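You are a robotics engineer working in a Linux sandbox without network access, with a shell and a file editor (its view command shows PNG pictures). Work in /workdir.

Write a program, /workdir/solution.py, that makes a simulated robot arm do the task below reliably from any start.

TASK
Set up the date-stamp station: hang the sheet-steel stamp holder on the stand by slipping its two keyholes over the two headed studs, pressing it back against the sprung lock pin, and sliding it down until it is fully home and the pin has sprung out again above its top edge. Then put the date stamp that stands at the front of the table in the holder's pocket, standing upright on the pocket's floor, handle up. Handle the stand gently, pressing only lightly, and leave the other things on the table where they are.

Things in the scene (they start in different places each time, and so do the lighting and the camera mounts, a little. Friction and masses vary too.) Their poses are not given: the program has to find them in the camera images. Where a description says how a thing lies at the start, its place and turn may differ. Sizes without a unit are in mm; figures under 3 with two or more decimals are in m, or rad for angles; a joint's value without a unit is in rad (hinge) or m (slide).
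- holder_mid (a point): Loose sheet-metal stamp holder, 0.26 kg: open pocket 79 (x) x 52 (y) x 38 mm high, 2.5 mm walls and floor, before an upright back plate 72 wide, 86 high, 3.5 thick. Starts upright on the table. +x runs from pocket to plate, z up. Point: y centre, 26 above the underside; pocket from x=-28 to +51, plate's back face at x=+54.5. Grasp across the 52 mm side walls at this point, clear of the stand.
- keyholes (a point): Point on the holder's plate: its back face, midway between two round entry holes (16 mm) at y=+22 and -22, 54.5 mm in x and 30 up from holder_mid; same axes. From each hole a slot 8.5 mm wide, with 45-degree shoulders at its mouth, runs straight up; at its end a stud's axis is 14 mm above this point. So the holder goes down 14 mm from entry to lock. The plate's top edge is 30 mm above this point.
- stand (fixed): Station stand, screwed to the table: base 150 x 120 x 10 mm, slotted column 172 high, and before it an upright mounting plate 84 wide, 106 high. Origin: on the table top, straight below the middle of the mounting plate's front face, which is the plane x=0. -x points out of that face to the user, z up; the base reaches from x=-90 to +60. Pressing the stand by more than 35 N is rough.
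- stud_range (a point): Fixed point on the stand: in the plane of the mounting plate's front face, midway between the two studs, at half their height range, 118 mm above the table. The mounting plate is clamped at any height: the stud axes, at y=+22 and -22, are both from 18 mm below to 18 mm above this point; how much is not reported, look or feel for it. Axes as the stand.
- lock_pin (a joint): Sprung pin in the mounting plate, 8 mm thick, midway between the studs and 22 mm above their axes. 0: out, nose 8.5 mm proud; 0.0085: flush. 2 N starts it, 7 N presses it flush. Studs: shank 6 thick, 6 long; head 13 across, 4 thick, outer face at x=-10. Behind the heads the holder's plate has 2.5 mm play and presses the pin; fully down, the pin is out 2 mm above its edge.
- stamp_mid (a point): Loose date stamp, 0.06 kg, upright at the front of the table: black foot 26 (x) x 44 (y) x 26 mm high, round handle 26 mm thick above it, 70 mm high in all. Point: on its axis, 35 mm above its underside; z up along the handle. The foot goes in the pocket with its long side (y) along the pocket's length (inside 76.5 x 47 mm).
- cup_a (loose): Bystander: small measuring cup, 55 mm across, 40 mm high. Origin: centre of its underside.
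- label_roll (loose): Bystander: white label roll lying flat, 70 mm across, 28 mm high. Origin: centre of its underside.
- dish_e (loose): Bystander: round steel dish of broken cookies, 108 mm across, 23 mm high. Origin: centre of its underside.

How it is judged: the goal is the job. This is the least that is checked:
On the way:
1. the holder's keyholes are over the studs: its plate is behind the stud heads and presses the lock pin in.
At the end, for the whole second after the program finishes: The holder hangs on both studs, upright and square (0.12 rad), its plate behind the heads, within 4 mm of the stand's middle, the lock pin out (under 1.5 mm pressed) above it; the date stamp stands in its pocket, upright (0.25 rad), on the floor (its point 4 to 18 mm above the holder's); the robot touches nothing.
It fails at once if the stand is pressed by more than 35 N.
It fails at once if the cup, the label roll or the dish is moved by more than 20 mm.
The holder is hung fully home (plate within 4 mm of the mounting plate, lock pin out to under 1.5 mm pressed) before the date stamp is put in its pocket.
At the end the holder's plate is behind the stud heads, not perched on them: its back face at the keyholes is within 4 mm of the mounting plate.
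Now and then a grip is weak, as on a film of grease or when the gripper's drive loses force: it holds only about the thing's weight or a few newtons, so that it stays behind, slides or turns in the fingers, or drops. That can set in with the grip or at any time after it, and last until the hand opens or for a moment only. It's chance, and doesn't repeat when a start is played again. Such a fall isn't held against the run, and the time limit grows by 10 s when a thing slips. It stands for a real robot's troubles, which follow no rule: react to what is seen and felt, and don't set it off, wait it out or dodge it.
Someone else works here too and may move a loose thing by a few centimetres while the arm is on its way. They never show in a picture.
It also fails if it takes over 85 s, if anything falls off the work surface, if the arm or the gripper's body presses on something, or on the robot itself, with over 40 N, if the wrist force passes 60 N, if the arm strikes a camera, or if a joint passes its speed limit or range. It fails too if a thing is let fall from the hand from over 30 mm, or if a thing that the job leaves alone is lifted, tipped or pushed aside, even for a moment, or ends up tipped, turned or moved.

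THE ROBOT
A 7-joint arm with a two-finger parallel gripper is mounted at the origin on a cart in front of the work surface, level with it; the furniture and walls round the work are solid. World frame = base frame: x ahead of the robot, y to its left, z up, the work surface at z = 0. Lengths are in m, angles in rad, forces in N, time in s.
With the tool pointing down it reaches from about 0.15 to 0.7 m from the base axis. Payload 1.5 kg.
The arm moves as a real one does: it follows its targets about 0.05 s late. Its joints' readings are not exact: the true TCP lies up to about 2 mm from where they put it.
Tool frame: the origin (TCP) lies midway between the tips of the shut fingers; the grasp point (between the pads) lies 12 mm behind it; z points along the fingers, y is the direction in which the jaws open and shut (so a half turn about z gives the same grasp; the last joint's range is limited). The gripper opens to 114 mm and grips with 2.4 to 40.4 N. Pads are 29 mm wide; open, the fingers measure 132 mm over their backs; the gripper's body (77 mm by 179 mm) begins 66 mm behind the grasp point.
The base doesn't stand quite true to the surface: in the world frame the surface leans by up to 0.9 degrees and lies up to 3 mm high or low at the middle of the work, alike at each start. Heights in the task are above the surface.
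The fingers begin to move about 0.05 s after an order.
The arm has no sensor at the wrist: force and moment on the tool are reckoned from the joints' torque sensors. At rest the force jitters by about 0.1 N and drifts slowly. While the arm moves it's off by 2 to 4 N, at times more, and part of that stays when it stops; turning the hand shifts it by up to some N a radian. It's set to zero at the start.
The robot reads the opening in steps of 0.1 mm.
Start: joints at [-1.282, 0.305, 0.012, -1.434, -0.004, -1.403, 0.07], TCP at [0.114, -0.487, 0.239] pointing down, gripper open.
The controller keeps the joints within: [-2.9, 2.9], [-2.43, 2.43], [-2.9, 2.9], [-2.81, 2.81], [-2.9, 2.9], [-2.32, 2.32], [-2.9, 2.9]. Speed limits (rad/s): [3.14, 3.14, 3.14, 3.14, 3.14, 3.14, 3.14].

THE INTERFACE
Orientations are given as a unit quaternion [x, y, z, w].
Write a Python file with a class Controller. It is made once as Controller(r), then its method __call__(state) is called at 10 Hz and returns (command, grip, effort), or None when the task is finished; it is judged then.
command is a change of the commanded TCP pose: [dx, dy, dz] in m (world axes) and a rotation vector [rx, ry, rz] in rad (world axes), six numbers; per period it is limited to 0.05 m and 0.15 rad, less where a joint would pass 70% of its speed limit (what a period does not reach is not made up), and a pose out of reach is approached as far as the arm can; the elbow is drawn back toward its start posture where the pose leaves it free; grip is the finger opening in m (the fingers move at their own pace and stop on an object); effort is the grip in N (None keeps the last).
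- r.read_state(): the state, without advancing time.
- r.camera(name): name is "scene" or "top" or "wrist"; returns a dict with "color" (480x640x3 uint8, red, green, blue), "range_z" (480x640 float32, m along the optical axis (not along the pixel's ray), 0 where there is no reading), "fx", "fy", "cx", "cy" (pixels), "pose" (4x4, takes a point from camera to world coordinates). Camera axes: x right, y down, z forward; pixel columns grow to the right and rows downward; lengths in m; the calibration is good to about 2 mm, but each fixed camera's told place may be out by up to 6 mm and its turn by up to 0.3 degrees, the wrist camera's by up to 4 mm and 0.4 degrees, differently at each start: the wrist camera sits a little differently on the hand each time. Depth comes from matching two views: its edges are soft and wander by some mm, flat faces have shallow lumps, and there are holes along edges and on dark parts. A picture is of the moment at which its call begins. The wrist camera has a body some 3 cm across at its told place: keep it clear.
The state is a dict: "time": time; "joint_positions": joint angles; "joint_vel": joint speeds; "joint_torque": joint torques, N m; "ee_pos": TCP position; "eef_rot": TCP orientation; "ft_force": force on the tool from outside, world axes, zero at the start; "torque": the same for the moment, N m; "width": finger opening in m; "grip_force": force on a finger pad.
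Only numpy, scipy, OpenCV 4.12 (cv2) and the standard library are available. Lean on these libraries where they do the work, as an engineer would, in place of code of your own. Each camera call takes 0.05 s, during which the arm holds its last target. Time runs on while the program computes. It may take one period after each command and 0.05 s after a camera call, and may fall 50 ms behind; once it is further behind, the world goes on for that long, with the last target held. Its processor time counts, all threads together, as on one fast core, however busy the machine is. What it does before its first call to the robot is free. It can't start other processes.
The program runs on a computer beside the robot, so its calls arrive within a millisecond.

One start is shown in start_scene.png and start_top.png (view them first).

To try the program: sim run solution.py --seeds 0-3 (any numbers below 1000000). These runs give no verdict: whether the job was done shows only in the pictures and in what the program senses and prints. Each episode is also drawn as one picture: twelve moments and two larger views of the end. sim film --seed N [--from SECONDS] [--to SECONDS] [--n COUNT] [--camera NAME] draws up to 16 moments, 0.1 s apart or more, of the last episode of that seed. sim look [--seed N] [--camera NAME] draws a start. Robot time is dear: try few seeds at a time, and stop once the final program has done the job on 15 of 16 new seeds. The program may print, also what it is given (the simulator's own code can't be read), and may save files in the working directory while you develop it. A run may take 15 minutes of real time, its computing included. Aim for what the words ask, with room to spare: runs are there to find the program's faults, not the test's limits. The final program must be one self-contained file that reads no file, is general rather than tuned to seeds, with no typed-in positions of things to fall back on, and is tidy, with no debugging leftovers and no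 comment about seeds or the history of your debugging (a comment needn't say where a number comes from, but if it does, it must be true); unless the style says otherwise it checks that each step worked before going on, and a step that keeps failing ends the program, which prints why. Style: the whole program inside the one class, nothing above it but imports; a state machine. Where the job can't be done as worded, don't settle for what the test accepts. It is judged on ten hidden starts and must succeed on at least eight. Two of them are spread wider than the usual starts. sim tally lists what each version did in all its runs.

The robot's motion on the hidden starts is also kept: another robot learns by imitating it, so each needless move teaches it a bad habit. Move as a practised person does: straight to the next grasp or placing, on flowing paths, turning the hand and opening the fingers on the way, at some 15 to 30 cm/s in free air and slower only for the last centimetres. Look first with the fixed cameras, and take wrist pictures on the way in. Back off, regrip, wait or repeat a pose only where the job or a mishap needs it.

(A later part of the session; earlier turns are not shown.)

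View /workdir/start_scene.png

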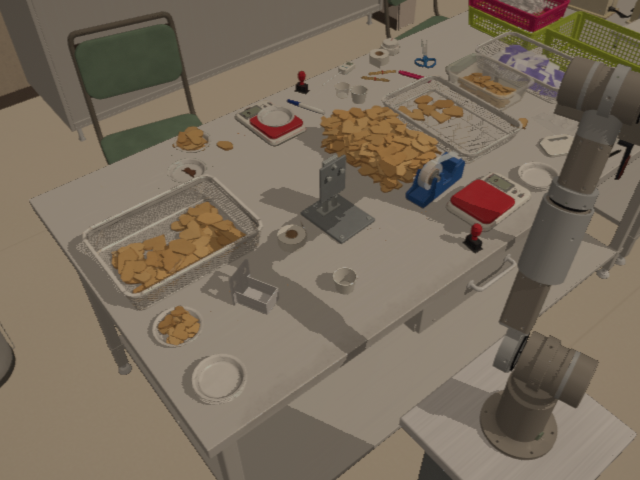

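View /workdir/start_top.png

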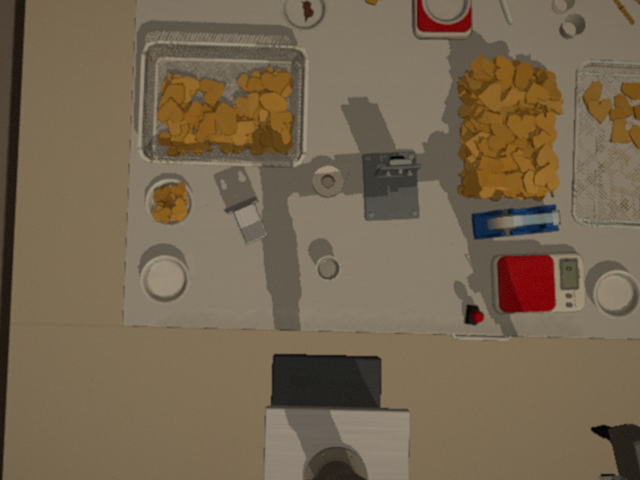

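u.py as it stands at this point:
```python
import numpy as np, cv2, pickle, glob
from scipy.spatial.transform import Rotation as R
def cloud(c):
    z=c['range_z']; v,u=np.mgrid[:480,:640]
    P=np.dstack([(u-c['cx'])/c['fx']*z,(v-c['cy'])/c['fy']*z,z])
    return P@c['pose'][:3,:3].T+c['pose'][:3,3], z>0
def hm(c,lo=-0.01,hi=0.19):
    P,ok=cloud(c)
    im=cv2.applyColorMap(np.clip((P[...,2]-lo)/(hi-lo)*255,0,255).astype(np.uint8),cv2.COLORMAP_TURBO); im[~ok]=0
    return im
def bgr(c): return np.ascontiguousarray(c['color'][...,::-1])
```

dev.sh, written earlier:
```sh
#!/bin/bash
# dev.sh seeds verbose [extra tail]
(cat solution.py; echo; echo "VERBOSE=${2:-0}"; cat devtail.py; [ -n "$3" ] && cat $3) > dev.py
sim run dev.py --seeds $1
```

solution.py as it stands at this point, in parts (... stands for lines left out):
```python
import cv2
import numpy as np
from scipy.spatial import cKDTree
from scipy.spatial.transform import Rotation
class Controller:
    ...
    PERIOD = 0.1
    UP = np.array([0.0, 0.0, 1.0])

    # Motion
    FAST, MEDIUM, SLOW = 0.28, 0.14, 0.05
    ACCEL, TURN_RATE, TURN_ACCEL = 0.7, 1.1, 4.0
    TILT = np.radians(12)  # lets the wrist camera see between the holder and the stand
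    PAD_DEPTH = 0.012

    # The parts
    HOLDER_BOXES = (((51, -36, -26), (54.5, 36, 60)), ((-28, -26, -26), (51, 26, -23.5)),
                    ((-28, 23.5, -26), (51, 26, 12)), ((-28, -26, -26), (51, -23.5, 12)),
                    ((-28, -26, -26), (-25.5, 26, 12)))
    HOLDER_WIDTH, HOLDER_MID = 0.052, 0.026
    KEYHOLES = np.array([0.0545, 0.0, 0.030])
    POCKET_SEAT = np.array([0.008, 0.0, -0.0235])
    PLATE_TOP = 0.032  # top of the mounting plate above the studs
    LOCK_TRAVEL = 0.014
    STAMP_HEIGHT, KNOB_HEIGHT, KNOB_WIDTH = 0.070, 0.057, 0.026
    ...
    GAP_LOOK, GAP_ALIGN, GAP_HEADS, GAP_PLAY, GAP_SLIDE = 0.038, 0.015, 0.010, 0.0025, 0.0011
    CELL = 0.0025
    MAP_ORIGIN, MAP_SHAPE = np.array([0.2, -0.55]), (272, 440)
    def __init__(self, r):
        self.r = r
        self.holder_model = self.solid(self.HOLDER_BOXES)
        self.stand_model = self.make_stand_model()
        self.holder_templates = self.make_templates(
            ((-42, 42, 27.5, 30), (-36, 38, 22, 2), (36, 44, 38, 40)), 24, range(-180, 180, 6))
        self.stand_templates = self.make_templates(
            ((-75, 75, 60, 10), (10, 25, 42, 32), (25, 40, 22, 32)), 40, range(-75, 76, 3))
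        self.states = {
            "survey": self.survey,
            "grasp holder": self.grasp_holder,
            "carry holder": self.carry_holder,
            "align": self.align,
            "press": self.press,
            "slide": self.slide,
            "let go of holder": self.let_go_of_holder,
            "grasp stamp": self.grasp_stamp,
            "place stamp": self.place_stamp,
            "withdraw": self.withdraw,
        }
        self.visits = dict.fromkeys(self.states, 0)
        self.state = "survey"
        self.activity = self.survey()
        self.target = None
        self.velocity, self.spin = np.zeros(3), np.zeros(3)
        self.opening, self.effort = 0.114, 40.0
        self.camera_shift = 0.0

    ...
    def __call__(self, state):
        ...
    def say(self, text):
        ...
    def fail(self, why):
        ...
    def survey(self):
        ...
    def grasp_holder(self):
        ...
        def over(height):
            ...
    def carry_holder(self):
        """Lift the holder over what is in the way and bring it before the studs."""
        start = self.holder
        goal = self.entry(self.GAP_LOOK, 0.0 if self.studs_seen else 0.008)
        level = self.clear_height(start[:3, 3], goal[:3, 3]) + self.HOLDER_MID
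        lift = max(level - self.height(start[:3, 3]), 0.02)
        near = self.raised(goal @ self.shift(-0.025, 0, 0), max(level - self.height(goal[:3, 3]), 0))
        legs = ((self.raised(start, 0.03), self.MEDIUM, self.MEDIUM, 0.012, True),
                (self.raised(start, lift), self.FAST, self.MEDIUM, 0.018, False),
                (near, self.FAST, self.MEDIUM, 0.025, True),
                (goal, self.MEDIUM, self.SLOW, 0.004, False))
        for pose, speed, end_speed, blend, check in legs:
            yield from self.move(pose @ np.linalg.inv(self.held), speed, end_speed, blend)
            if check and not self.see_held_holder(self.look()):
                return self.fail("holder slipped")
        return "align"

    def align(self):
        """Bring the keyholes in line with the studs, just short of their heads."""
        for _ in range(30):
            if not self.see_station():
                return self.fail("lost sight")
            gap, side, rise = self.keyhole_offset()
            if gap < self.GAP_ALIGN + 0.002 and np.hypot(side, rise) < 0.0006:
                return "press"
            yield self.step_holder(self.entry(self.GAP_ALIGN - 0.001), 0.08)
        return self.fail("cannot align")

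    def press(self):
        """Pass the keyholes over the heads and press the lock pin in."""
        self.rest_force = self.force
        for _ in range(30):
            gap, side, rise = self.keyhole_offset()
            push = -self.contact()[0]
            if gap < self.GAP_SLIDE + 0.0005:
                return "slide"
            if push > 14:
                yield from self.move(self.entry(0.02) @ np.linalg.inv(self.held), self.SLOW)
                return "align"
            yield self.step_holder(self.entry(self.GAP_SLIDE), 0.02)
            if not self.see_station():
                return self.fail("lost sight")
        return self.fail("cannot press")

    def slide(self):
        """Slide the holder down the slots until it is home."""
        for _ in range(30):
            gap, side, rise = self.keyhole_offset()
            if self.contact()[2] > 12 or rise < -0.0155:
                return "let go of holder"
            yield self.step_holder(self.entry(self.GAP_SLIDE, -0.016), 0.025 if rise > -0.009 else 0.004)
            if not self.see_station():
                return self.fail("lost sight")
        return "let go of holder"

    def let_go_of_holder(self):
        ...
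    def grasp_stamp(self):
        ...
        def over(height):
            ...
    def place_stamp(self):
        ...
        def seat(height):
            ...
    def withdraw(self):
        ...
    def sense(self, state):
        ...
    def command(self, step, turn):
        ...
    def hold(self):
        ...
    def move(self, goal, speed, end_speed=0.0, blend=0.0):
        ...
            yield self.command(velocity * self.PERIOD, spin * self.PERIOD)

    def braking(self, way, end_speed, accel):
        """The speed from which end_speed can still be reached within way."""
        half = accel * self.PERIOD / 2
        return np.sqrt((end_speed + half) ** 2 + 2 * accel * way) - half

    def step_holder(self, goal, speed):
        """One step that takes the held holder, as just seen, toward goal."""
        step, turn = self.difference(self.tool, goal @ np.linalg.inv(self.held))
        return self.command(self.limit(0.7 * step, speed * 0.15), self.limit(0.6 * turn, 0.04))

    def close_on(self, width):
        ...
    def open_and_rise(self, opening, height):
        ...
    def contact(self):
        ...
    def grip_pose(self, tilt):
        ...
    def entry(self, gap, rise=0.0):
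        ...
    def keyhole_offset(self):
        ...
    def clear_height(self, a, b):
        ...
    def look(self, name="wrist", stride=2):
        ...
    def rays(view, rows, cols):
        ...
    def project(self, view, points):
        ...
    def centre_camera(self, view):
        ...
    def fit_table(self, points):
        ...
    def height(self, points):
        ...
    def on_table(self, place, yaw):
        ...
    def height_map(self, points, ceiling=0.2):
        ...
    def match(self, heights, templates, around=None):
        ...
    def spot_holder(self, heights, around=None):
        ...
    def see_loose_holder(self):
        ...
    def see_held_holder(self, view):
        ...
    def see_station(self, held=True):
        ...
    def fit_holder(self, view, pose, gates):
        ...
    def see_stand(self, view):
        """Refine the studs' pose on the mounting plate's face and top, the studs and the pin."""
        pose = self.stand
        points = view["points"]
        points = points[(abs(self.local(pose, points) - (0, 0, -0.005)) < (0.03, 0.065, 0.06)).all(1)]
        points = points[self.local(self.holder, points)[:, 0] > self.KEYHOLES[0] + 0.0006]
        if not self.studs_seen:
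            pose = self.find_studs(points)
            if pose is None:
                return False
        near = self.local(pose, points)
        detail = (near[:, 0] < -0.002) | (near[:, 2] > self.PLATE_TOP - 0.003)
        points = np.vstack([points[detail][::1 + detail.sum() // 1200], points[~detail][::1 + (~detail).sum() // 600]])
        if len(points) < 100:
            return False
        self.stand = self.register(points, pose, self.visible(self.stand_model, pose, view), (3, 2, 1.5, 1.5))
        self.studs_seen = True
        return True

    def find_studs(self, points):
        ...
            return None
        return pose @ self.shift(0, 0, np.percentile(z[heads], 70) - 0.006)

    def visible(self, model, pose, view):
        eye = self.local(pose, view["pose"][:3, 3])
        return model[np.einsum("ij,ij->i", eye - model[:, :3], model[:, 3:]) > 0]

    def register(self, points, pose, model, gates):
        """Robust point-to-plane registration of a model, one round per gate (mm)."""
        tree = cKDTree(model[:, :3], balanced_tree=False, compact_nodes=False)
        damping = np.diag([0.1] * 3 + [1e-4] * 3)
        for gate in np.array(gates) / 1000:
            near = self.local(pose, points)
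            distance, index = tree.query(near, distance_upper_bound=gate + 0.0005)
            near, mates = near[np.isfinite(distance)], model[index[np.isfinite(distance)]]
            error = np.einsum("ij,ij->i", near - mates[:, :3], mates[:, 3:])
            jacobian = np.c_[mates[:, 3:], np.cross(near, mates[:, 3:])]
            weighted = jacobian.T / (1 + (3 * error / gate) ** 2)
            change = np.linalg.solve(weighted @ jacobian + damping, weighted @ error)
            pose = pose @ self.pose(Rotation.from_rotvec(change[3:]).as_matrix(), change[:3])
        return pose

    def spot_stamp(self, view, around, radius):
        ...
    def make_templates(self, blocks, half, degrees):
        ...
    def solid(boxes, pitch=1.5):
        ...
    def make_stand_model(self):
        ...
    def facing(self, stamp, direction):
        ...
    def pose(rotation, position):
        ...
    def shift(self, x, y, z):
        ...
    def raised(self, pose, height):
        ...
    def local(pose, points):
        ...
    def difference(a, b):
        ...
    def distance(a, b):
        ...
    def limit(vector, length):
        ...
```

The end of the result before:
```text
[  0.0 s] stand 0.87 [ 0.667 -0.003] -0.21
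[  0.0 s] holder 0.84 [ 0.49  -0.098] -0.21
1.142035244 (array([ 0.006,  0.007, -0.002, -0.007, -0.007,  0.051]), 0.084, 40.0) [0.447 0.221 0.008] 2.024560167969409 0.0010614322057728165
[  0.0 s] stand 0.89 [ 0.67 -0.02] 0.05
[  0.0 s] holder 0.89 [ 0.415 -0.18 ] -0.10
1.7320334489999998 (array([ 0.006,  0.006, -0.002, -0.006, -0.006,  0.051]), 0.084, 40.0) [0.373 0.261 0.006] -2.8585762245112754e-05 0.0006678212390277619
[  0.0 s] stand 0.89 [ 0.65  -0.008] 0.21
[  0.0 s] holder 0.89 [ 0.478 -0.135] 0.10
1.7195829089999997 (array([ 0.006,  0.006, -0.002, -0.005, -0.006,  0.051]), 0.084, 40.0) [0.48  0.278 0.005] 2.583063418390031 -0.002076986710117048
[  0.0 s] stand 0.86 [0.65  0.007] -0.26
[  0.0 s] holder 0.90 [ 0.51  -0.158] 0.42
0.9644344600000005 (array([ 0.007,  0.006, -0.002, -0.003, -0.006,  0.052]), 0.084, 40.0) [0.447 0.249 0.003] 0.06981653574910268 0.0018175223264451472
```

```bash
cd /workdir; sed -i 's/^        self.r = r$/        self.r = r\n        cv2.setNumThreads(1)/' solution.py; export OMP_NUM_THREADS=1 OPENBLAS_NUM_THREADS=1; python3 -m cProfile -s tottime t0.py | head -32; ./dev.sh 1 1
```

```text
[  0.0 s] stand 0.87 [ 0.667 -0.003] -0.21
[  0.0 s] holder 0.84 [ 0.49  -0.098] -0.21
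0.25884736399999997 (array([ 0.006,  0.007, -0.002, -0.007, -0.007,  0.051]), 0.084, 40.0) [0.447 0.221 0.008] 2.024560167969409 0.0010614322057728165
[  0.0 s] stand 0.89 [ 0.67 -0.02] 0.05
[  0.0 s] holder 0.89 [ 0.415 -0.18 ] -0.10
0.2481703580000001 (array([ 0.006,  0.006, -0.002, -0.006, -0.006,  0.051]), 0.084, 40.0) [0.373 0.261 0.006] -2.8585762245112754e-05 0.0006678212390277619
[  0.0 s] stand 0.89 [ 0.65  -0.008] 0.21
[  0.0 s] holder 0.89 [ 0.478 -0.135] 0.10
0.42617584399999986 (array([ 0.006,  0.006, -0.002, -0.005, -0.006,  0.051]), 0.084, 40.0) [0.48  0.278 0.005] 2.583063418390031 -0.002076986710117048
[  0.0 s] stand 0.86 [0.65  0.007] -0.26
[  0.0 s] holder 0.90 [ 0.51  -0.158] 0.42
0.6497796569999998 (array([ 0.007,  0.006, -0.002, -0.003, -0.006,  0.052]), 0.084, 40.0) [0.447 0.249 0.003] 0.06981653574910268 0.0018175223264451472
         555233 function calls (540499 primitive calls) in 2.307 seconds

   Ordered by: internal time

   ncalls  tottime  percall  cumtime  percall filename:lineno(function)
      444    0.661    0.001    0.661    0.001 {matchTemplate}
       12    0.378    0.031    0.502    0.042 solution.py:369(rays)
        4    0.103    0.026    0.103    0.026 {method 'round' of 'numpy.ndarray' objects}
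       30    0.083    0.003    0.083    0.003 numeric.py:171(ones)
        8    0.083    0.010    0.604    0.076 solution.py:352(look)
        8    0.081    0.010    0.120    0.015 solution.py:585(make_templates)
      596    0.052    0.000    0.055    0.000 _index_tricks_impl.py:344(__getitem__)
        4    0.043    0.011    0.178    0.045 solution.py:402(height_map)
      363    0.042    0.000    0.042    0.000 {built-in method marshal.loads}
    64/61    0.035    0.001    0.039    0.001 {built-in method _imp.create_dynamic}
      772    0.027    0.000    0.027    0.000 {method 'reduce' of 'numpy.ufunc' objects}
        8    0.026    0.003    0.054    0.007 solution.py:600(solid)
        8    0.026    0.003    0.709    0.089 solution.py:412(match)
        4    0.026    0.006    0.062    0.016 solution.py:536(spot_stamp)
      444    0.017    0.000    0.017    0.000 {minMaxLoc}
seed 1: stopped at 18.06 s: the program stopped with an error, or used up its computing time (18.06 s, 0.81 s of it while the program computed)
  peaks (forces smoothed over 0.04 s; joint_speed as a share of its limit): {'wrist_N': 18.71, 'joint_speed': 0.62}
  printed:
    Traceback (most recent call last):
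      File "/workdir/dev.py", line 689, in __call__
        pickle.dump((s.log, s.pics, s.notes), open(name, 'wb')); print(name)
        ~~~~~~~~~~~^^^^^^^^^^^^^^^^^^^^^^^^^^^^^^^^^^^^^^^^^^^^
    OSError: [Errno 27] File too large
    [  0.0 s] stand 0.90 [ 0.647 -0.008] 0.21
    [  0.0 s] holder 0.91 [ 0.478 -0.135] 0.10
     0.00 -> grasp holder
     4.26 -> carry holder
     5.71 align  #8 1 k [37.5  6.2  4.6] rot [ 0.1 -0.4 -0.8] F [0. 0. 0.] S [661.1 -10.  124.5] G [  2.4  -0.3  -9.9   0.2 -12.    0. ]
     5.71 -> align
     5.86 align  #9 1 k [28.4  6.2  2.4] rot [ 0.1 -0.1 -0.3] F [0. 0. 0.] S [661.2  -9.9 124.7] G [  2.3  -0.2  -9.9   0.2 -12.1   0. ]
     6.01 align  #10 1 k [19.7 -3.5 -0.2] rot [-0.4  0.1 -0.5] F [0. 0. 0.] S [661.2  -9.9 125.1] G [  2.4  -0.2  -9.9   0.1 -12.    0.1]
     6.16 align  #11 1 k [12.6 -6.4 -1.8] rot [-0.1 -0.1 -0.7] F [0. 0. 0.] S [661.1  -9.6 125.9] G [  2.3  -0.2  -9.9   0.1 -12.1   0. ]
     6.31 align  #12 1 k [ 9.7 -1.4 -2. ] rot [ 0.2 -0.2 -0. ] F [0. 0. 0.] S [661.1  -9.5 125.9] G [  2.3  -0.2  -9.9   0.3 -12.1   0. ]
     6.46 align  #13 1 k [10.2  1.5 -1.3] rot [ 0.2 -0.1  0.1] F [0. 0. 0.] S [661.1  -9.4 125.9] G [  2.3  -0.2  -9.9   0.2 -12.1   0. ]
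     6.61 align  #14 1 k [10.9  7.2  1.3] rot [ 0.3 -0.3  0.7] F [0. 0. 0.] S [661.1  -9.6 125.9] G [  2.4  -0.3  -9.9   0.2 -12.    0.1]
     6.76 align  #15 1 k [13.2  7.   2.2] rot [-0.  -0.2  0.9] F [0. 0. 0.] S [661.1  -9.6 125.9] G [  2.4  -0.2  -9.9   0.2 -12.    0. ]
     6.91 align  #16 1 k [17.6 -5.2  1.7] rot [-0.4  0.1 -0.2] F [0. 0. 0.] S [661.1  -9.2 125.9] G [  2.4  -0.2  -9.9   0.1 -12.    0. ]
     7.06 align  #17 1 k [19.  -9.8  1.4] rot [-0.4  0.2 -1.2] F [0. 0. 0.] S [661.1  -9.2 125.7] G [  2.3  -0.2  -9.9   0.2 -12.1   0.1]
     7.21 align  #18 1 k [14.8  0.7 -1. ] rot [ 0.2  0.1 -0.1] F [0. 0. 0.] S [661.1  -9.4 125.9] G [  2.3  -0.3  -9.9   0.2 -12.    0. ]
     7.36 align  #19 1 k [10.9  8.3 -1.7] rot [ 0.2 -0.1  0.8] F [0. 0. 0.] S [661.1  -9.5 125.9] G [  2.3  -0.3  -9.9   0.1 -12.    0. ]
     7.51 align  #20 1 k [11.   4.4 -1.1] rot [ 0.1 -0.2  0.5] F [0. 0. 0.] S [661.1  -9.5 125.9] G [  2.4  -0.2  -9.9   0.1 -12.1  -0. ]
     7.66 align  #21 1 k [14.3 -5.2 -1.1] rot [-0.   0.1 -0.5] F [0. 0. 0.] S [661.1  -9.2 125.9] G [  2.3  -0.3  -9.9   0.1 -12.1   0. ]
     7.81 align  #22 1 k [16.5 -9.9 -1.3] rot [-0.1  0.3 -0.9] F [0. 0. 0.] S [661.1  -9.2 125.9] G [  2.3  -0.2  -9.9   0.2 -12.1   0. ]
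     7.96 align  #23 1 k [13.6 -0.2  0.1] rot [ 0.1 -0.  -0.1] F [0. 0. 0.] S [661.1  -9.3 125.9] G [  2.3  -0.2  -9.9   0.2 -12.    0. ]
     7.96 -> press
     8.11 press  #24 1 k [11.3  8.9  1.4] rot [ 0.1 -0.1  0.8] F [-0.9  0.4 -1. ] S [661.1  -9.4 125.9] G [  2.3  -0.2  -9.9   0.2 -12.    0.1]
     8.26 press  #25 1 k [10.4  6.8  2.9] rot [ 0.1 -0.1  0.2] F [-5.3  1.6 -0. ] S [661.1  -9.6 125.9] G [  2.3  -0.2  -9.9   0.1 -12.   -0. ]
     8.41 press  #26 1 k [10.   1.1  1.1] rot [-0.1  0.1 -0.1] F [-6.1  3.7 -0.8] S [661.   -9.4 126. ] G [  2.3  -0.3  -9.9   0.2 -12.    0.1]
     8.56 press  #27 1 k [ 6.  -1.8  0.6] rot [-0.3 -0.3  0.2] F [-5.4  1.8  0.2] S [661.   -9.8 126. ] G [  2.3  -0.2  -9.9   0.2 -11.9  -0.1]
     8.71 press  #28 1 k [ 2.7 -1.9  0.2] rot [-0.3 -1.4 -0.3] F [-7.   1.2  0.7] S [660.5 -10.  126.1] G [  2.3  -0.2  -9.9   0.1 -11.9   0.1]
     8.86 press  #29 1 k [ 0.3 -1.5 -0.4] rot [ 0.1 -2.6 -0.8] F [-8.   0.5  1.6] S [659.6 -10.2 126.3] G [  2.3  -0.2  -9.9   0.2 -11.9   0. ]
     8.86 -> slide
     9.01 slide  #30 1 k [-0.1 -1.  -2.2] rot [ 0.1 -1.8 -0. ] F [-6.8 -0.2  1.1] S [660.1 -10.1 126.4] G [  2.3  -0.2  -9.9   0.2 -11.7  -0.1]
     9.16 slide  #31 1 k [-1.4 -0.2 -7.9] rot [ 0.  -3.5 -0.1] F [-7.9 -0.7  1.1] S [659.  -10.4 126.8] G [  2.3  -0.2  -9.9   0.2 -11.8  -0. ]
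     9.31 slide  #32 1 k [ -2.1   0.5 -12.9] rot [ 0.  -3.9  0.1] F [-7.5  2.  -0.3] S [658.4 -10.5 127.1] G [  2.3  -0.3  -9.9   0.1 -11.8   0. ]
     9.46 slide  #33 1 k [  8.1   0.8 -14.9] rot [-0.1  6.1 -2.3] F [-9.   1.7  3.2] S [665.7  -8.6 125.9] G [  2.3  -0.2  -9.9   0.2 -11.5  -0.1]
     9.61 slide  #34 1 k [ 19.    0.6 -11.6] rot [-0.2 17.2 -0.3] F [-9.5  1.3  5.6] S [674.1  -6.8 126.1] G [  2.2  -0.2 -10.    0.1 -10.2  -0.1]
     9.76 slide  #35 1 k [ 14.5   0.5 -14.8] rot [-0.3  0.7  0.9] F [-7.1  0.  -1.7] S [673.9  -6.7 125.2] G [  2.3  -0.2 -10.    0.1 -10.4  -0. ]
     9.91 slide  #36 1 k [ 18.8   1.5 -10. ] rot [-0.3 12.5 -1. ] F [-6.9  0.3 -0.8] S [676.   -6.2 125.9] G [  2.2  -0.2 -10.    0.1 -10.4  -0.1]
    10.06 slide  #37 1 k [19.6  0.3 -9. ] rot [-4.9 13.  -6.6] F [-0.9 -1.9 -7.3] S [676.4  -3.9 126. ] G [  2.2  -0.2  -9.9   0.2 -10.8  -0.1]
    10.21 slide  #38 1 k [23.8 -2.1 -6.3] rot [-10.1  16.8  -6.2] F [-3.2 -5.  -8.6] S [678.   -1.3 126.8] G [  2.2  -0.2  -9.9   0.1 -10.8   0. ]
    10.36 slide  #39 1 k [26.2 -1.9 -4.8] rot [-9.4 20.9 -6.4] F [-5.4  0.5  1.6] S [679.7  -0.7 127.6] G [  2.   -0.1  -9.8   0.  -12.2   0.2]
    10.51 slide  #40 1 k [28.8 -2.  -3. ] rot [-9.2 25.5 -6.2] F [-7.4  3.7  7.3] S [681.4   0.2 128.3] G [  1.7  -0.1  -9.7  -0.1 -13.9   0.2]
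    10.66 slide  #41 1 k [29.2  0.2 -2.8] rot [-1.5 30.1 -2.4] F [-9.3  3.6 17.8] S [681.9  -2.7 128.9] G [  1.2  -0.2  -9.8  -0.5 -15.7   0.5]
    10.66 -> let go of holder
    11.31 let go #42 1 k [21.8  2.1 -8.6] rot [-0.6 21.2 -5.6] F [0.2 1.1 2.7] S [675.2  -5.4 126.7] G [  1.2  -0.2  -9.8  -0.5 -15.7   0.5]
    11.46 -> grasp stamp
    14.21 -> place stamp
    16.21 place  #46 1 k [ 13.1   2.7 -12.8] rot [ 0.2 10.6 -2.9] F [-0.4 -0.3  2.5] S [668.5  -8.1 125.8] G [-13.3   0.   43.5   0.1 -12.1   0. ]
    16.66 place  #47 1 k [ 12.    1.4 -12.8] rot [-0.1  9.7 -0.3] F [-1.4  1.2  2.9] S [667.4  -8.1 125.7] G [-13.3   0.   43.5   0.1 -12.1   0. ]
    16.91 -> withdraw
    18.01 withdr #48 1 k [ 12.5   1.9 -12.8] rot [-0.2 11.  -0.9] F [-0.4  1.2  2.7] S [667.5  -8.1 125.5] G [-13.3   0.   43.5   0.1 -12.1   0. ]
    [ 18.0 s] done
    18.01 -> done
seed 1 drawn, picture: /workdir/pics/film_6_1.png
1 run
```

View /workdir/pics/film_6_1.png

```bash
cd /workdir; ls -la d; python3 -c "import matplotlib; print(matplotlib.__version__)"; cat > dyn.py <<'E'
from u import *
np.set_printoptions(precision=2,suppress=True,linewidth=200)
log,pics=pickle.load(open('d/ex.pkl','rb'))
for k in range(108,len(log)):
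    s=log[k][0];print(round(s['time'],2),(log[k-1][1]-log[k-2][1])*1000,(s['ee_pos']-log[k-1][1])*1000-[-1.5,-1.5,1.8])
E
python3 dyn.py
```

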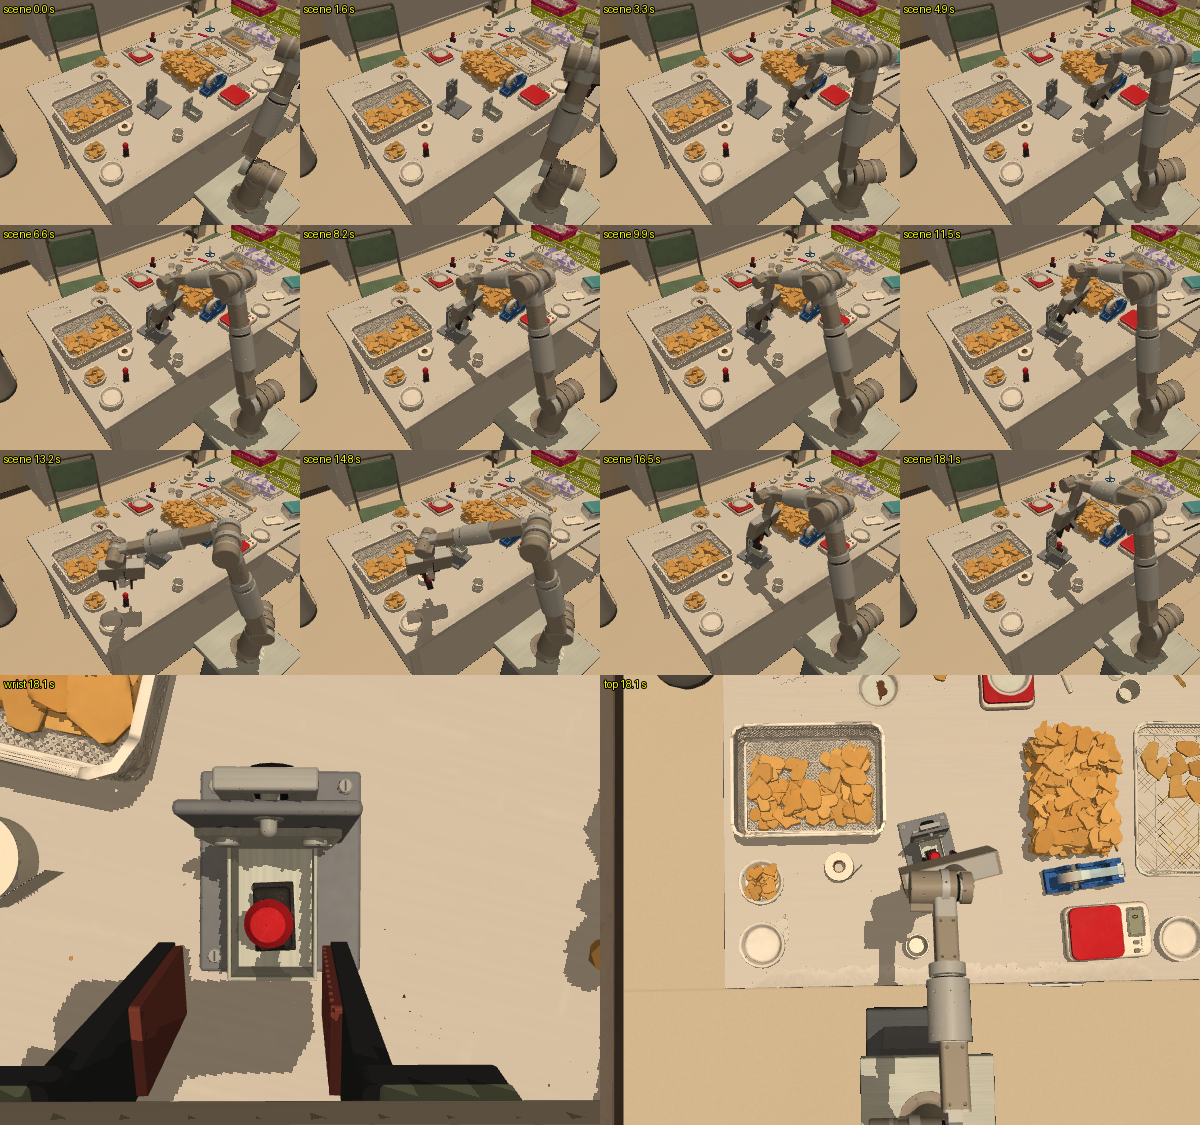

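```text
total 130792
drwxr-xr-x 2 agent agent     4096 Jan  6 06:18 .
drwxr-xr-x 4 agent agent     4096 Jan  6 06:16 ..
-rw-r--r-- 1 agent agent 23787312 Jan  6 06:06 ex.pkl
-rw-r--r-- 1 agent agent 10754431 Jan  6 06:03 g0_978.pkl
-rw-r--r-- 1 agent agent 10754431 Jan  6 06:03 g1_977.pkl
-rw-r--r-- 1 agent agent 10754431 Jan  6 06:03 g2_976.pkl
-rw-r--r-- 1 agent agent 10754431 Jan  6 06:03 g3_974.pkl
-rw-r--r-- 1 agent agent 67108864 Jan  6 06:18 r_16317_1286.pkl
11.2 [-1.34 -2.08  0.  ] [1.37 3.94 0.25]
11.3 [-3.7  -5.75  0.  ] [2.56 6.39 0.27]
11.4 [-5.59 -8.68  0.  ] [3.3  6.26 0.42]
11.5 [ -7.01 -10.88   0.  ] [3.62 6.23 0.37]
11.6 [ -7.96 -12.35   0.  ] [4.07 6.34 0.47]
11.7 [ -8.43 -13.08   0.  ] [4.2  6.14 0.5 ]
11.8 [ -8.43 -13.08   0.  ] [3.93 5.   0.47]
11.9 [ -7.96 -12.35   0.  ] [3.41 3.31 0.5 ]
12.0 [ -7.01 -10.88   0.  ] [2.33 0.73 0.55]
12.1 [-5.59 -8.68  0.  ] [ 1.54 -0.45  0.57]
12.2 [-3.7  -5.75  0.  ] [ 0.68 -1.39  0.53]
12.3 [-1.34 -2.08  0.  ] [-0.15 -1.83  0.44]
12.4 [0. 0. 0.] [-0.42 -1.47  0.4 ]
12.5 [0. 0. 0.] [0.06 0.   0.4 ]
12.6 [ 0.    0.   -3.01] [0.98 2.11 3.33]
12.7 [ 0.    0.   -7.93] [1.82 2.37 6.67]
12.8 [  0.     0.   -11.21] [1.17 1.25 7.67]
12.9 [  0.     0.   -12.85] [1.01 0.85 8.19]
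13.0 [  0.     0.   -12.85] [0.95 0.83 7.99]
13.1 [  0.     0.   -11.21] [0.81 0.58 7.04]
13.2 [ 0.    0.   -7.93] [ 0.4 -0.2  5.3]
13.3 [ 0.    0.   -3.01] [-0.7  -2.35  2.68]
13.4 [0. 0. 0.] [-0.62 -2.77  1.14]
13.5 [0. 0. 0.] [ 0.11 -0.98  1.1 ]
13.6 [0. 0. 0.] [ 0.84 -0.74  1.37]
13.7 [ 0.  0. -0.] [ 0.92 -0.89  1.34]
13.8 [ 0.  0. -0.] [ 0.85 -0.56  1.17]
13.9 [0. 0. 0.] [ 0.69 -0.36  0.93]
14.0 [0. 0. 0.] [ 0.44 -0.13  0.66]
14.1 [0. 0. 0.] [0.24 0.05 0.45]
14.2 [-0.26 -0.03  6.46] [-2.09  1.32 -5.76]
14.3 [-0.68 -0.07 17.04] [ -3.76   2.12 -13.01]
14.4 [-0.96 -0.1  24.09] [ -3.05   2.23 -16.39]
14.5 [-1.1  -0.12 27.61] [ -1.55   4.36 -17.78]
14.6 [-1.1  -0.12 27.61] [ -0.4    6.96 -17.43]
14.7 [-0.96 -0.1  24.09] [ -0.46   5.51 -15.42]
14.8 [-0.68 -0.07 17.04] [ -0.47   4.96 -11.72]
14.9 [-0.26 -0.03  6.46] [-0.32  4.57 -6.16]
15.0 [0. 0. 0.] [-0.42  3.57 -2.55]
15.1 [0. 0. 0.] [-0.96  2.14 -2.36]
15.2 [ 3.83  3.35 -0.22] [-3.99 -3.25 -0.82]
15.3 [10.39  9.09 -0.61] [-7.28 -9.32  1.53]
15.4 [15.31 13.39 -0.9 ] [ -9.01 -10.18   2.  ]
15.5 [18.59 16.26 -1.09] [-10.29 -11.26   2.22]
15.6 [20.23 17.69 -1.18] [-10.75 -11.46   2.36]
15.7 [20.23 17.69 -1.18] [-10.23  -9.6    2.42]
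15.8 [18.59 16.26 -1.09] [-8.85 -5.03  2.36]
15.9 [15.31 13.39 -0.9 ] [-7.33 -2.39  2.2 ]
16.0 [10.39  9.09 -0.61] [-4.92 -0.35  2.  ]
16.1 [ 3.83  3.35 -0.22] [-1.59  1.59  1.5 ]
16.2 [0. 0. 0.] [0.17 3.26 0.88]
16.3 [0. 0. 0.] [-0.09  1.49  0.57]
16.45 [-1.92  3.91  0.13] [ 1.66 -5.29  0.48]
16.55 [-5.41 11.    0.36] [  4.14 -13.04  -0.34]
16.65 [-8.37 17.    0.55] [  5.73 -12.99  -1.1 ]
16.75 [-10.78  21.91   0.71] [  7.11 -14.03  -1.16]
16.85 [-12.66  25.73   0.84] [  8.13 -13.81  -1.17]
16.95 [-14.    28.46   0.93] [  8.72 -13.57  -1.09]
17.05 [-14.81  30.09   0.98] [  9.49 -14.02  -0.76]
17.15 [-15.08  30.64   1.  ] [  9.41 -13.    -0.61]
17.25 [-14.81  30.09   0.98] [ 8.52 -9.93 -0.53]
17.35 [-14.    28.46   0.93] [ 7.67 -9.1   0.34]
17.45 [-12.66  25.73   0.84] [  5.44 -10.41  -0.36]
17.55 [-10.78  21.91   0.71] [ 4.39 -8.75 -0.27]
17.65 [-8.37 17.    0.55] [ 3.11 -6.24 -0.11]
17.75 [-5.41 11.    0.36] [ 1.56 -3.13 -0.04]
17.85 [-1.92  3.91  0.13] [-0.12  0.24  0.1 ]
17.95 [0. 0. 0.] [-1.01  1.72  0.06]
18.05 [0. 0. 0.] [-0.7   1.06  0.08]
18.2 [ 0.56  0.   -1.68] [-0.5   0.62  1.17]
18.3 [ 1.52  0.   -4.56] [-0.85 -0.05  2.55]
18.4 [ 2.24  0.   -6.72] [-1.09 -0.04  3.68]
18.5 [ 2.72  0.   -8.16] [-1.13 -0.14  4.42]
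18.6 [ 2.96  0.   -8.88] [-0.99 -0.24  4.79]
18.7 [ 2.96  0.   -8.88] [-0.71 -0.38  4.76]
18.8 [ 2.72  0.   -8.16] [-0.32 -0.6   4.29]
18.9 [ 2.24  0.   -6.72] [ 0.35 -1.21  3.4 ]
19.0 [ 1.52  0.   -4.56] [ 2.61 -2.82  2.13]
19.1 [ 0.56  0.   -1.68] [ 2.85 -2.84  0.46]
19.2 [0. 0. 0.] [ 2.63 -1.03 -0.08]
19.3 [0. 0. 0.] [ 1.35 -0.16  0.04]
Traceback (most recent call last):
  File "<string>", line 1, in <module>
    import matplotlib; print(matplotlib.__version__)
    ^^^^^^^^^^^^^^^^^
ModuleNotFoundError: No module named 'matplotlib'
```

```bash
cd /workdir; rm d/r_*; python3 - <<'E'
s=open('solution.py').read()
s=s.replace('''        step, turn = self.difference(self.tool, goal @ np.linalg.inv(self.held))
        return self.command(self.limit(0.7 * step, speed * 0.15), self.limit(0.6 * turn, 0.04))
''','''        behind, twist = self.difference(self.target, self.tool)
        behind, twist = behind + self.LAG * self.velocity, twist + self.LAG * self.spin
        self.target = self.pose(Rotation.from_rotvec(self.TRIM * twist).as_matrix() @ self.target[:3, :3],
                                self.target[:3, 3] + self.TRIM * behind)
        step, turn = self.difference(self.target, goal @ np.linalg.inv(self.held))
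        forward, *across = step @ self.stand[:3, :3]
        step = self.stand[:3, :3] @ np.r_[np.clip(ease * forward, -speed, speed), self.limit(0.7 * np.array(across), speed)]
        return self.command(step, self.limit(0.6 * turn, 0.04))
''').replace("def step_holder(self, goal, speed)","def step_holder(self, goal, speed, ease=0.7)")
s=s.replace("    PAD_DEPTH =","    LAG, TRIM = 0.05, 0.12\n    PAD_DEPTH =")
s=s.replace("self.GAP_ALIGN - 0.001), 0.08)","self.GAP_ALIGN - 0.002), 0.009, 0.45)")
s=s.replace("self.entry(self.GAP_SLIDE), 0.02)","self.entry(self.GAP_SLIDE), 0.003)")
s=s.replace("0.025 if rise > -0.009 else 0.004)","0.003 if rise > -0.009 else 0.0006)").replace("-0.016), 0.003","-0.018), 0.003")
s=s.replace("if gap < self.GAP_ALIGN + 0.002 and np.hypot(side, rise) < 0.0006:","""steady = np.hypot(side, rise) < 0.0007
            if gap < self.GAP_ALIGN + 0.002 and steady and was_steady:""").replace('''                return "press"
''','''                return "press"
            was_steady = np.hypot(side, rise) < 0.0015
''').replace('''just short of their heads."""
''','''just short of their heads."""
        was_steady = False
''')
s=s.replace("points = points[self.local(self.holder, points)[:, 0] > self.KEYHOLES[0] + 0.0006]","""x, _, z = self.local(self.holder, points).T
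        points = points[(x > self.KEYHOLES[0] + 0.003) | (z > 0.063) | (x > self.KEYHOLES[0] + 0.001) & (z > 0.058)]""")
s=s.replace("self.visible(self.stand_model, pose, view), (3, 2, 1.5, 1.5))","self.visible(self.stand_model, pose, view), (3, 2, 1.5, 1.5),\n                                   may_turn=self.state == \"align\")")
s=s.replace("def register(self, points, pose, model, gates):","def register(self, points, pose, model, gates, may_turn=True):").replace("np.diag([0.1] * 3 + [1e-4] * 3)","np.diag([0.1] * 3 + [1e-4] * 3 if may_turn else [30] * 3 + [1e3] * 3)")
s=s.replace("(near, self.FAST, self.MEDIUM, 0.025, True)","(near, self.FAST, 0.08, 0.015, True)").replace("(goal, self.MEDIUM, self.SLOW, 0.004, False)","(goal, 0.1, self.SLOW, 0.004, False)")
open('solution.py','w').write(s)
s=open('devtail.py').read()
s=s.replace("pickle.dump((s.log, s.pics, s.notes), open(name, 'wb')); print(name)","""os.makedirs(name); print(name)
            pickle.dump((s.log, s.notes), open(name + '/log', 'wb'))
            for i, p in enumerate(s.pics): pickle.dump(p, open(f'{name}/{i}', 'wb'))""").replace('.pkl"','"')
open('devtail.py','w').write(s)
E
df -h /workdir | tail -1; ./dev.sh 2-3 1
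```

```text
/dev/vda        252G  1.9G   80G   3% /
seed 2: ran (12.87 s, 0.77 s of it while the program computed)
  peaks (forces smoothed over 0.04 s; joint_speed as a share of its limit): {'wrist_N': 6.95, 'joint_speed': 0.33}; upsets: ['stamp_holder was moved 19 mm at 2.6 s']
  printed:
    [  0.0 s] stand 0.85 [ 0.667 -0.003] -0.16
    [  0.0 s] holder 0.83 [ 0.488 -0.098] -0.21
     0.00 -> grasp holder
     4.42 -> carry holder
     5.97 align  #8 1 k [25.1 -0.5  2.5] rot [ 0.3 -0.6  2.9] F [0. 0. 0.] S [668.1  -2.5 130.6] G [  3.2  -0.2 -10.2   0.2 -12.    0.1]
     5.97 -> align
     6.12 align  #9 1 k [18.5 -5.   1.1] rot [ 0.7 -0.4  1.5] F [0. 0. 0.] S [668.2  -2.4 131. ] G [  3.2  -0.2 -10.2   0.3 -12.    0. ]
     6.27 align  #10 1 k [15.2 -4.7 -0.1] rot [ 0.1 -0.3  0.4] F [0. 0. 0.] S [668.3  -1.8 131.6] G [  3.2  -0.2 -10.2   0.3 -12.    0.1]
     6.42 align  #11 1 k [14.3  1.7  0.1] rot [-0.1 -0.2  0.6] F [0. 0. 0.] S [668.2  -1.7 131.7] G [  3.2  -0.2 -10.2   0.2 -12.    0.1]
     6.57 align  #12 1 k [13.   0.6  0.6] rot [-0.1 -0.2  0.4] F [0. 0. 0.] S [668.3  -1.7 131.7] G [  3.2  -0.2 -10.2   0.3 -12.    0. ]
     6.72 align  #13 1 k [12.4 -0.8  0.6] rot [-0.2 -0.2 -0. ] F [0. 0. 0.] S [668.3  -1.6 131.7] G [  3.2  -0.2 -10.2   0.2 -12.    0.1]
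     6.87 align  #14 1 k [12.1 -1.1  0.6] rot [-0.1 -0.2 -0.2] F [0. 0. 0.] S [668.3  -1.6 131.7] G [  3.3  -0.2 -10.2   0.2 -12.    0.1]
     7.02 align  #15 1 k [12.1 -0.5  0.4] rot [ 0.  -0.2  0.1] F [0. 0. 0.] S [668.2  -1.7 131.8] G [  3.2  -0.2 -10.2   0.2 -12.1  -0. ]
     7.02 -> press
     7.17 press  #16 1 k [10.7 -0.3  0.3] rot [ 0.1 -0.1 -0.1] F [-1.3 -0.3  0.3] S [668.2  -1.7 131.7] G [  3.3  -0.2 -10.2   0.3 -12.    0.1]
     7.32 press  #17 1 k [8.4 0.2 0. ] rot [ 0.  -0.1 -0.1] F [-3.6 -0.1 -0.1] S [668.2  -1.8 131.8] G [  3.2  -0.1 -10.2   0.2 -11.9   0. ]
     7.47 press  #18 1 k [ 6.3  0.3 -0.8] rot [ 0.1  0.1 -0.1] F [-5.1  0.9 -0.7] S [668.1  -1.9 131.8] G [  3.2  -0.2 -10.2   0.3 -11.9   0.1]
     7.62 press  #19 1 k [ 3.8  0.4 -0.7] rot [-0.1  0.1  0. ] F [-5.8 -0.7  0.5] S [668.1  -1.9 131.8] G [  3.2  -0.2 -10.2   0.2 -11.8  -0. ]
     7.77 press  #20 1 k [ 2.5  0.2 -0.7] rot [0.  0.1 0.1] F [-6.3  0.1 -0.7] S [668.1  -1.9 131.8] G [  3.2  -0.2 -10.3   0.3 -11.8   0.1]
     7.92 press  #21 1 k [ 2.2  0.3 -0.7] rot [-0.2  0.1  0.1] F [-6.   0.2 -0.9] S [668.1  -1.9 131.8] G [  3.2  -0.2 -10.2   0.1 -11.7   0.1]
     8.07 press  #22 1 k [ 2.1  0.3 -0.7] rot [-0.   0.1  0.2] F [-6.2  0.7  0.2] S [668.1  -1.9 131.8] G [  3.2  -0.2 -10.2   0.2 -11.8  -0. ]
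     8.22 press  #23 1 k [ 2.   0.4 -0.7] rot [-0.   0.2  0.3] F [-6.5  0.5  0.1] S [668.1  -1.9 131.8] G [  3.2  -0.2 -10.2   0.2 -11.8  -0.1]
     8.37 press  #24 1 k [ 2.   0.3 -0.7] rot [0.1 0.1 0.2] F [-6.9  0.3  0.2] S [668.1  -1.9 131.8] G [  3.2  -0.1 -10.2   0.3 -11.7  -0. ]
     8.52 press  #25 1 k [ 1.9  0.3 -0.7] rot [0.  0.2 0.1] F [-6.1  0.  -0. ] S [668.1  -1.9 131.8] G [  3.2  -0.2 -10.2   0.3 -11.8   0. ]
     8.67 press  #26 1 k [ 1.9  0.2 -0.7] rot [-0.1  0.2 -0. ] F [-6.2 -0.5  0. ] S [668.1  -1.9 131.8] G [  3.2  -0.2 -10.2   0.2 -11.8   0.1]
     8.82 press  #27 1 k [ 2.1  0.3 -0.7] rot [-0.1  0.2  0.1] F [-5.6 -0.9 -0.3] S [668.1  -1.9 131.9] G [  3.2  -0.2 -10.2   0.2 -11.8   0.1]
     8.97 press  #28 1 k [ 2.1  0.3 -0.7] rot [-0.1  0.2  0.2] F [-5.3  0.1 -0.3] S [668.1  -1.9 131.8] G [  3.2  -0.2 -10.2   0.2 -11.8   0. ]
     9.12 press  #29 1 k [ 2.1  0.4 -0.7] rot [-0.   0.2  0.1] F [-5.6  0.5  0.2] S [668.1  -1.9 131.8] G [  3.2  -0.2 -10.2   0.2 -11.8   0. ]
     9.27 press  #30 1 k [ 2.1  0.4 -0.7] rot [-0.1  0.2  0.2] F [-5.5 -0.2 -0.4] S [668.1  -1.9 131.8] G [  3.2  -0.1 -10.2   0.2 -11.8  -0. ]
     9.42 press  #31 1 k [ 2.   0.2 -0.7] rot [-0.1  0.2  0. ] F [-5.9 -0.5 -0.3] S [668.1  -1.9 131.9] G [  3.2  -0.1 -10.2   0.2 -11.8   0.1]
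     9.57 press  #32 1 k [ 2.   0.3 -0.7] rot [-0.1  0.2  0.1] F [-6.5 -1.   0.2] S [668.1  -1.9 131.8] G [  3.2  -0.2 -10.2   0.1 -11.8   0.1]
     9.72 press  #33 1 k [ 2.   0.4 -0.7] rot [-0.   0.2  0.1] F [-6.2 -0.4  0.6] S [668.1  -1.9 131.9] G [  3.2  -0.2 -10.2   0.2 -11.8   0.1]
     9.87 press  #34 1 k [ 1.9  0.4 -0.7] rot [-0.   0.2  0.2] F [-6.5 -0.1  0.2] S [668.1  -1.9 131.8] G [  3.2  -0.2 -10.2   0.2 -11.8  -0. ]
    10.02 press  #35 1 k [ 1.9  0.3 -0.7] rot [0.  0.2 0.1] F [-6.7 -0.3 -0.2] S [668.1  -1.9 131.9] G [  3.2  -0.2 -10.2   0.2 -11.8   0. ]
    10.17 press  #36 1 k [ 1.9  0.4 -0.7] rot [-0.   0.1  0. ] F [-6.4 -0.2 -0.8] S [668.1  -1.9 131.9] G [  3.2  -0.2 -10.2   0.2 -11.8   0. ]
    10.32 press  #37 1 k [ 1.9  0.3 -0.7] rot [0.1 0.1 0.1] F [-6.2 -0.2 -1.2] S [668.1  -1.9 131.9] G [  3.2  -0.2 -10.2   0.3 -11.8   0. ]
    10.47 press  #38 1 k [ 1.8  0.3 -0.7] rot [-0.   0.1  0.1] F [-6.5 -0.4 -1.6] S [668.1  -1.9 131.8] G [  3.2  -0.2 -10.2   0.2 -11.8   0. ]
    10.62 press  #39 1 k [ 1.7  0.4 -0.7] rot [-0.1  0.1  0.1] F [-6.6 -0.3 -1.5] S [668.1  -1.9 131.8] G [  3.2  -0.2 -10.2   0.2 -11.8  -0. ]
    10.77 press  #40 1 k [ 1.7  0.3 -0.7] rot [-0.   0.2  0.1] F [-6.   0.1 -1.2] S [668.1  -1.9 131.8] G [  3.2  -0.1 -10.2   0.2 -11.8  -0. ]
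    10.92 press  #41 1 k [ 1.8  0.4 -0.7] rot [-0.   0.1  0.1] F [-5.8 -0.5 -1.6] S [668.1  -1.9 131.8] G [  3.2  -0.2 -10.2   0.2 -11.8  -0. ]
    11.07 press  #42 1 k [ 1.8  0.3 -0.7] rot [0.  0.1 0. ] F [-5.5 -0.6 -1.7] S [668.1  -1.9 131.8] G [  3.2  -0.2 -10.2   0.3 -11.8   0. ]
    11.22 press  #43 1 k [ 1.7  0.3 -0.7] rot [ 0.   0.1 -0. ] F [-5.7 -0.4 -1. ] S [668.1  -1.9 131.8] G [  3.2  -0.2 -10.2   0.2 -11.8   0.1]
    11.37 press  #44 1 k [ 1.7  0.2 -0.7] rot [ 0.1  0.1 -0. ] F [-6.  -0.5 -0.9] S [668.1  -1.9 131.8] G [  3.2  -0.2 -10.2   0.3 -11.8   0.1]
    11.52 press  #45 1 k [ 1.7  0.4 -0.7] rot [-0.1  0.1  0.1] F [-5.6 -0.7 -1.1] S [668.1  -1.9 131.8] G [  3.2  -0.2 -10.2   0.2 -11.8  -0. ]
    [ 11.5 s] stopped: cannot press
    11.52 -> failed
    /workdir/d/r_16460_1360
seed 3: ran (12.67 s, 0.88 s of it while the program computed)
  peaks (forces smoothed over 0.04 s; joint_speed as a share of its limit): {'wrist_N': 7.01, 'joint_speed': 0.36}; upsets: ['stamp_holder was moved 25 mm at 1.8 s']
  printed:
    [  0.0 s] stand 0.87 [ 0.67 -0.02] 0.00
    [  0.0 s] holder 0.88 [ 0.415 -0.18 ] -0.10
     0.00 -> grasp holder
    [  2.5 s] holder 0.87 [ 0.4   -0.145] -0.10
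     4.32 -> carry holder
     6.17 align  #9 1 k [ 33.4 -10.1   8.2] rot [-0.3 -0.4 -2.9] F [0. 0. 0.] S [678.1 -12.4 121.5] G [  2.5  -0.1  -9.7   0.3 -12.1  -0.1]
     6.17 -> align
     6.32 align  #10 1 k [25.8 -6.5  6. ] rot [-0.4 -0.3 -1.9] F [0. 0. 0.] S [678.2 -12.4 121.5] G [  2.5  -0.1  -9.7   0.4 -12.   -0.1]
     6.47 align  #11 1 k [20.  -2.   0.9] rot [-0.3 -0.2 -0.9] F [0. 0. 0.] S [678.2 -12.3 121.7] G [  2.5  -0.1  -9.7   0.4 -12.   -0.1]
     6.62 align  #12 1 k [16.1 -0.1 -0.2] rot [ 0.1 -0.2 -0.3] F [0. 0. 0.] S [678.2 -12.  122.4] G [  2.5  -0.1  -9.7   0.4 -12.   -0. ]
     6.77 align  #13 1 k [14.   0.6  0. ] rot [ 0.1 -0.2 -0. ] F [0. 0. 0.] S [678.2 -12.1 122.5] G [  2.5  -0.1  -9.7   0.4 -12.   -0.1]
     6.77 -> press
     6.92 press  #14 1 k [12.   0.3  0.3] rot [ 0.  -0.1  0.1] F [-1.3  0.5 -1. ] S [678.3 -12.1 122.5] G [  2.5  -0.1  -9.7   0.4 -12.1  -0.1]
     7.07 press  #15 1 k [ 8.9 -0.4  0.3] rot [-0.  -0.1 -0.1] F [-0.3 -0.8 -0. ] S [678.2 -12.  122.5] G [  2.5  -0.1  -9.7   0.3 -12.   -0. ]
     7.22 press  #16 1 k [ 7.4 -0.6 -0.6] rot [-0.   0.   0.2] F [-1.6  0.7 -0.8] S [678.2 -12.  122.6] G [  2.5  -0.1  -9.7   0.4 -11.9  -0. ]
     7.37 press  #17 1 k [ 4.8 -0.8 -0.9] rot [0.  0.1 0.3] F [-4.7  0.1 -0.2] S [678.2 -12.  122.6] G [  2.5  -0.1  -9.7   0.5 -11.9  -0.1]
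     7.52 press  #18 1 k [ 3.  -0.7 -0.9] rot [-0.2  0.1  0.2] F [-5.5  0.4 -1.5] S [678.4 -12.  122.6] G [  2.5  -0.1  -9.7   0.3 -11.9  -0.1]
     7.67 press  #19 1 k [ 2.4 -0.9 -0.9] rot [-0.1  0.2 -0.1] F [-4.5  0.5  0.7] S [678.3 -12.  122.6] G [  2.5  -0.1  -9.7   0.3 -11.9  -0. ]
     7.82 press  #20 1 k [ 2.2 -0.8 -0.9] rot [0.1 0.2 0. ] F [-4.9  0.6  0.1] S [678.3 -12.  122.6] G [  2.5  -0.1  -9.7   0.4 -11.9  -0.1]
     7.97 press  #21 1 k [ 2.2 -0.8 -0.9] rot [-0.   0.2  0. ] F [-4.6  0.8  0. ] S [678.3 -12.  122.6] G [  2.5  -0.1  -9.7   0.3 -11.9  -0.1]
     8.12 press  #22 1 k [ 2.2 -0.8 -0.9] rot [-0.1  0.2 -0. ] F [-5.5  0.5  0.3] S [678.3 -12.  122.6] G [  2.4  -0.1  -9.7   0.3 -11.9  -0.1]
     8.27 press  #23 1 k [ 2.2 -0.8 -0.9] rot [-0.   0.2  0. ] F [-5.1  0.3 -0.4] S [678.3 -12.  122.6] G [  2.5  -0.1  -9.7   0.3 -11.9  -0.1]
     8.42 press  #24 1 k [ 2.2 -0.8 -0.9] rot [-0.   0.2 -0. ] F [-5.3  0.  -0.9] S [678.3 -12.  122.6] G [  2.4  -0.1  -9.7   0.3 -11.9  -0. ]
     8.57 press  #25 1 k [ 2.1 -0.7 -0.9] rot [0.  0.2 0. ] F [-5.6  0.6 -1.3] S [678.3 -12.  122.6] G [  2.5  -0.1  -9.7   0.4 -11.9  -0.1]
     8.72 press  #26 1 k [ 2.2 -0.9 -0.8] rot [ 0.   0.2 -0.1] F [-5.7  0.9 -1.2] S [678.3 -12.  122.6] G [  2.5  -0.   -9.7   0.3 -11.9   0. ]
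     8.87 press  #27 1 k [ 2.2 -0.6 -0.9] rot [-0.   0.2  0. ] F [-5.7  1.4 -1.5] S [678.3 -12.  122.6] G [  2.5  -0.1  -9.7   0.3 -11.9  -0.1]
     9.02 press  #28 1 k [ 2.2 -0.8 -0.8] rot [-0.1  0.2 -0.1] F [-5.6  1.6 -1.3] S [678.3 -12.  122.6] G [  2.5  -0.   -9.7   0.3 -11.8  -0. ]
     9.17 press  #29 1 k [ 2.1 -0.8 -0.8] rot [ 0.1  0.2 -0. ] F [-6.2  1.4 -1.5] S [678.3 -12.  122.6] G [  2.5  -0.1  -9.7   0.4 -11.9  -0.1]
     9.32 press  #30 1 k [ 2.1 -0.7 -0.9] rot [-0.   0.3  0. ] F [-6.6  1.9 -1.4] S [678.3 -12.  122.6] G [  2.4  -0.1  -9.7   0.3 -11.9  -0.1]
     9.47 press  #31 1 k [ 2.1 -0.8 -0.8] rot [-0.   0.2 -0.1] F [-7.   1.5 -1.6] S [678.3 -12.  122.6] G [  2.5  -0.1  -9.7   0.3 -11.9  -0. ]
     9.62 press  #32 1 k [ 2.  -0.8 -0.8] rot [-0.   0.2 -0.1] F [-6.4  1.3 -1. ] S [678.3 -12.  122.6] G [  2.5  -0.1  -9.7   0.3 -11.9   0. ]
     9.77 press  #33 1 k [ 2.  -0.8 -0.9] rot [ 0.1  0.2 -0. ] F [-6.2  1.3 -1.1] S [678.3 -12.  122.6] G [  2.5  -0.1  -9.7   0.4 -11.9  -0.1]
     9.92 press  #34 1 k [ 2.  -0.7 -0.9] rot [-0.1  0.2 -0. ] F [-6.3  1.2 -1. ] S [678.3 -12.  122.7] G [  2.4  -0.1  -9.7   0.2 -11.9  -0.1]
    10.07 press  #35 1 k [ 2.  -0.7 -0.8] rot [0.  0.2 0. ] F [-6.2  1.6 -1.1] S [678.3 -12.  122.6] G [  2.5  -0.   -9.7   0.3 -11.9  -0.2]
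    10.22 press  #36 1 k [ 2.  -0.7 -0.9] rot [-0.1  0.2 -0.1] F [-6.   1.  -1.1] S [678.3 -12.  122.6] G [  2.4  -0.   -9.7   0.2 -12.   -0.1]
    10.37 press  #37 1 k [ 2.  -0.6 -0.8] rot [ 0.   0.1 -0.1] F [-6.6  0.5 -1.6] S [678.3 -12.  122.6] G [  2.5  -0.1  -9.7   0.3 -11.9  -0.1]
    10.52 press  #38 1 k [ 1.9 -0.8 -0.8] rot [ 0.   0.2 -0.2] F [-6.8  1.1 -1.5] S [678.3 -12.  122.6] G [  2.5  -0.1  -9.7   0.3 -11.9   0.1]
    10.67 press  #39 1 k [ 1.8 -0.7 -0.8] rot [ 0.1  0.1 -0. ] F [-6.3  0.8 -2. ] S [678.3 -12.  122.6] G [  2.5  -0.1  -9.7   0.3 -11.9  -0.1]
    10.82 press  #40 1 k [ 1.9 -0.6 -0.8] rot [-0.   0.2  0.1] F [-6.2  0.6 -2.1] S [678.3 -12.  122.6] G [  2.5  -0.1  -9.7   0.3 -11.9  -0.2]
    10.97 press  #41 1 k [ 1.8 -0.7 -0.8] rot [-0.   0.1 -0.1] F [-6.1  0.9 -2.1] S [678.3 -12.  122.6] G [  2.5  -0.1  -9.7   0.3 -11.9  -0.1]
    11.12 press  #42 1 k [ 1.7 -0.7 -0.6] rot [-0.   0.1 -0.1] F [-5.6  0.3 -2. ] S [678.3 -12.  122.6] G [  2.5  -0.1  -9.7   0.3 -11.9  -0.1]
    11.27 press  #43 1 k [ 1.7 -0.7 -0.3] rot [ 0.1  0.1 -0. ] F [-6.1  0.2 -2.1] S [678.3 -12.  122.6] G [  2.4  -0.1  -9.7   0.4 -11.9  -0.1]
    [ 11.3 s] stopped: cannot press
    11.27 -> failed
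    /workdir/d/r_16443_1359
seed 2 drawn, picture: /workdir/pics/film_8_2.png
seed 3 drawn, picture: /workdir/pics/film_8_3.png
2 run
```

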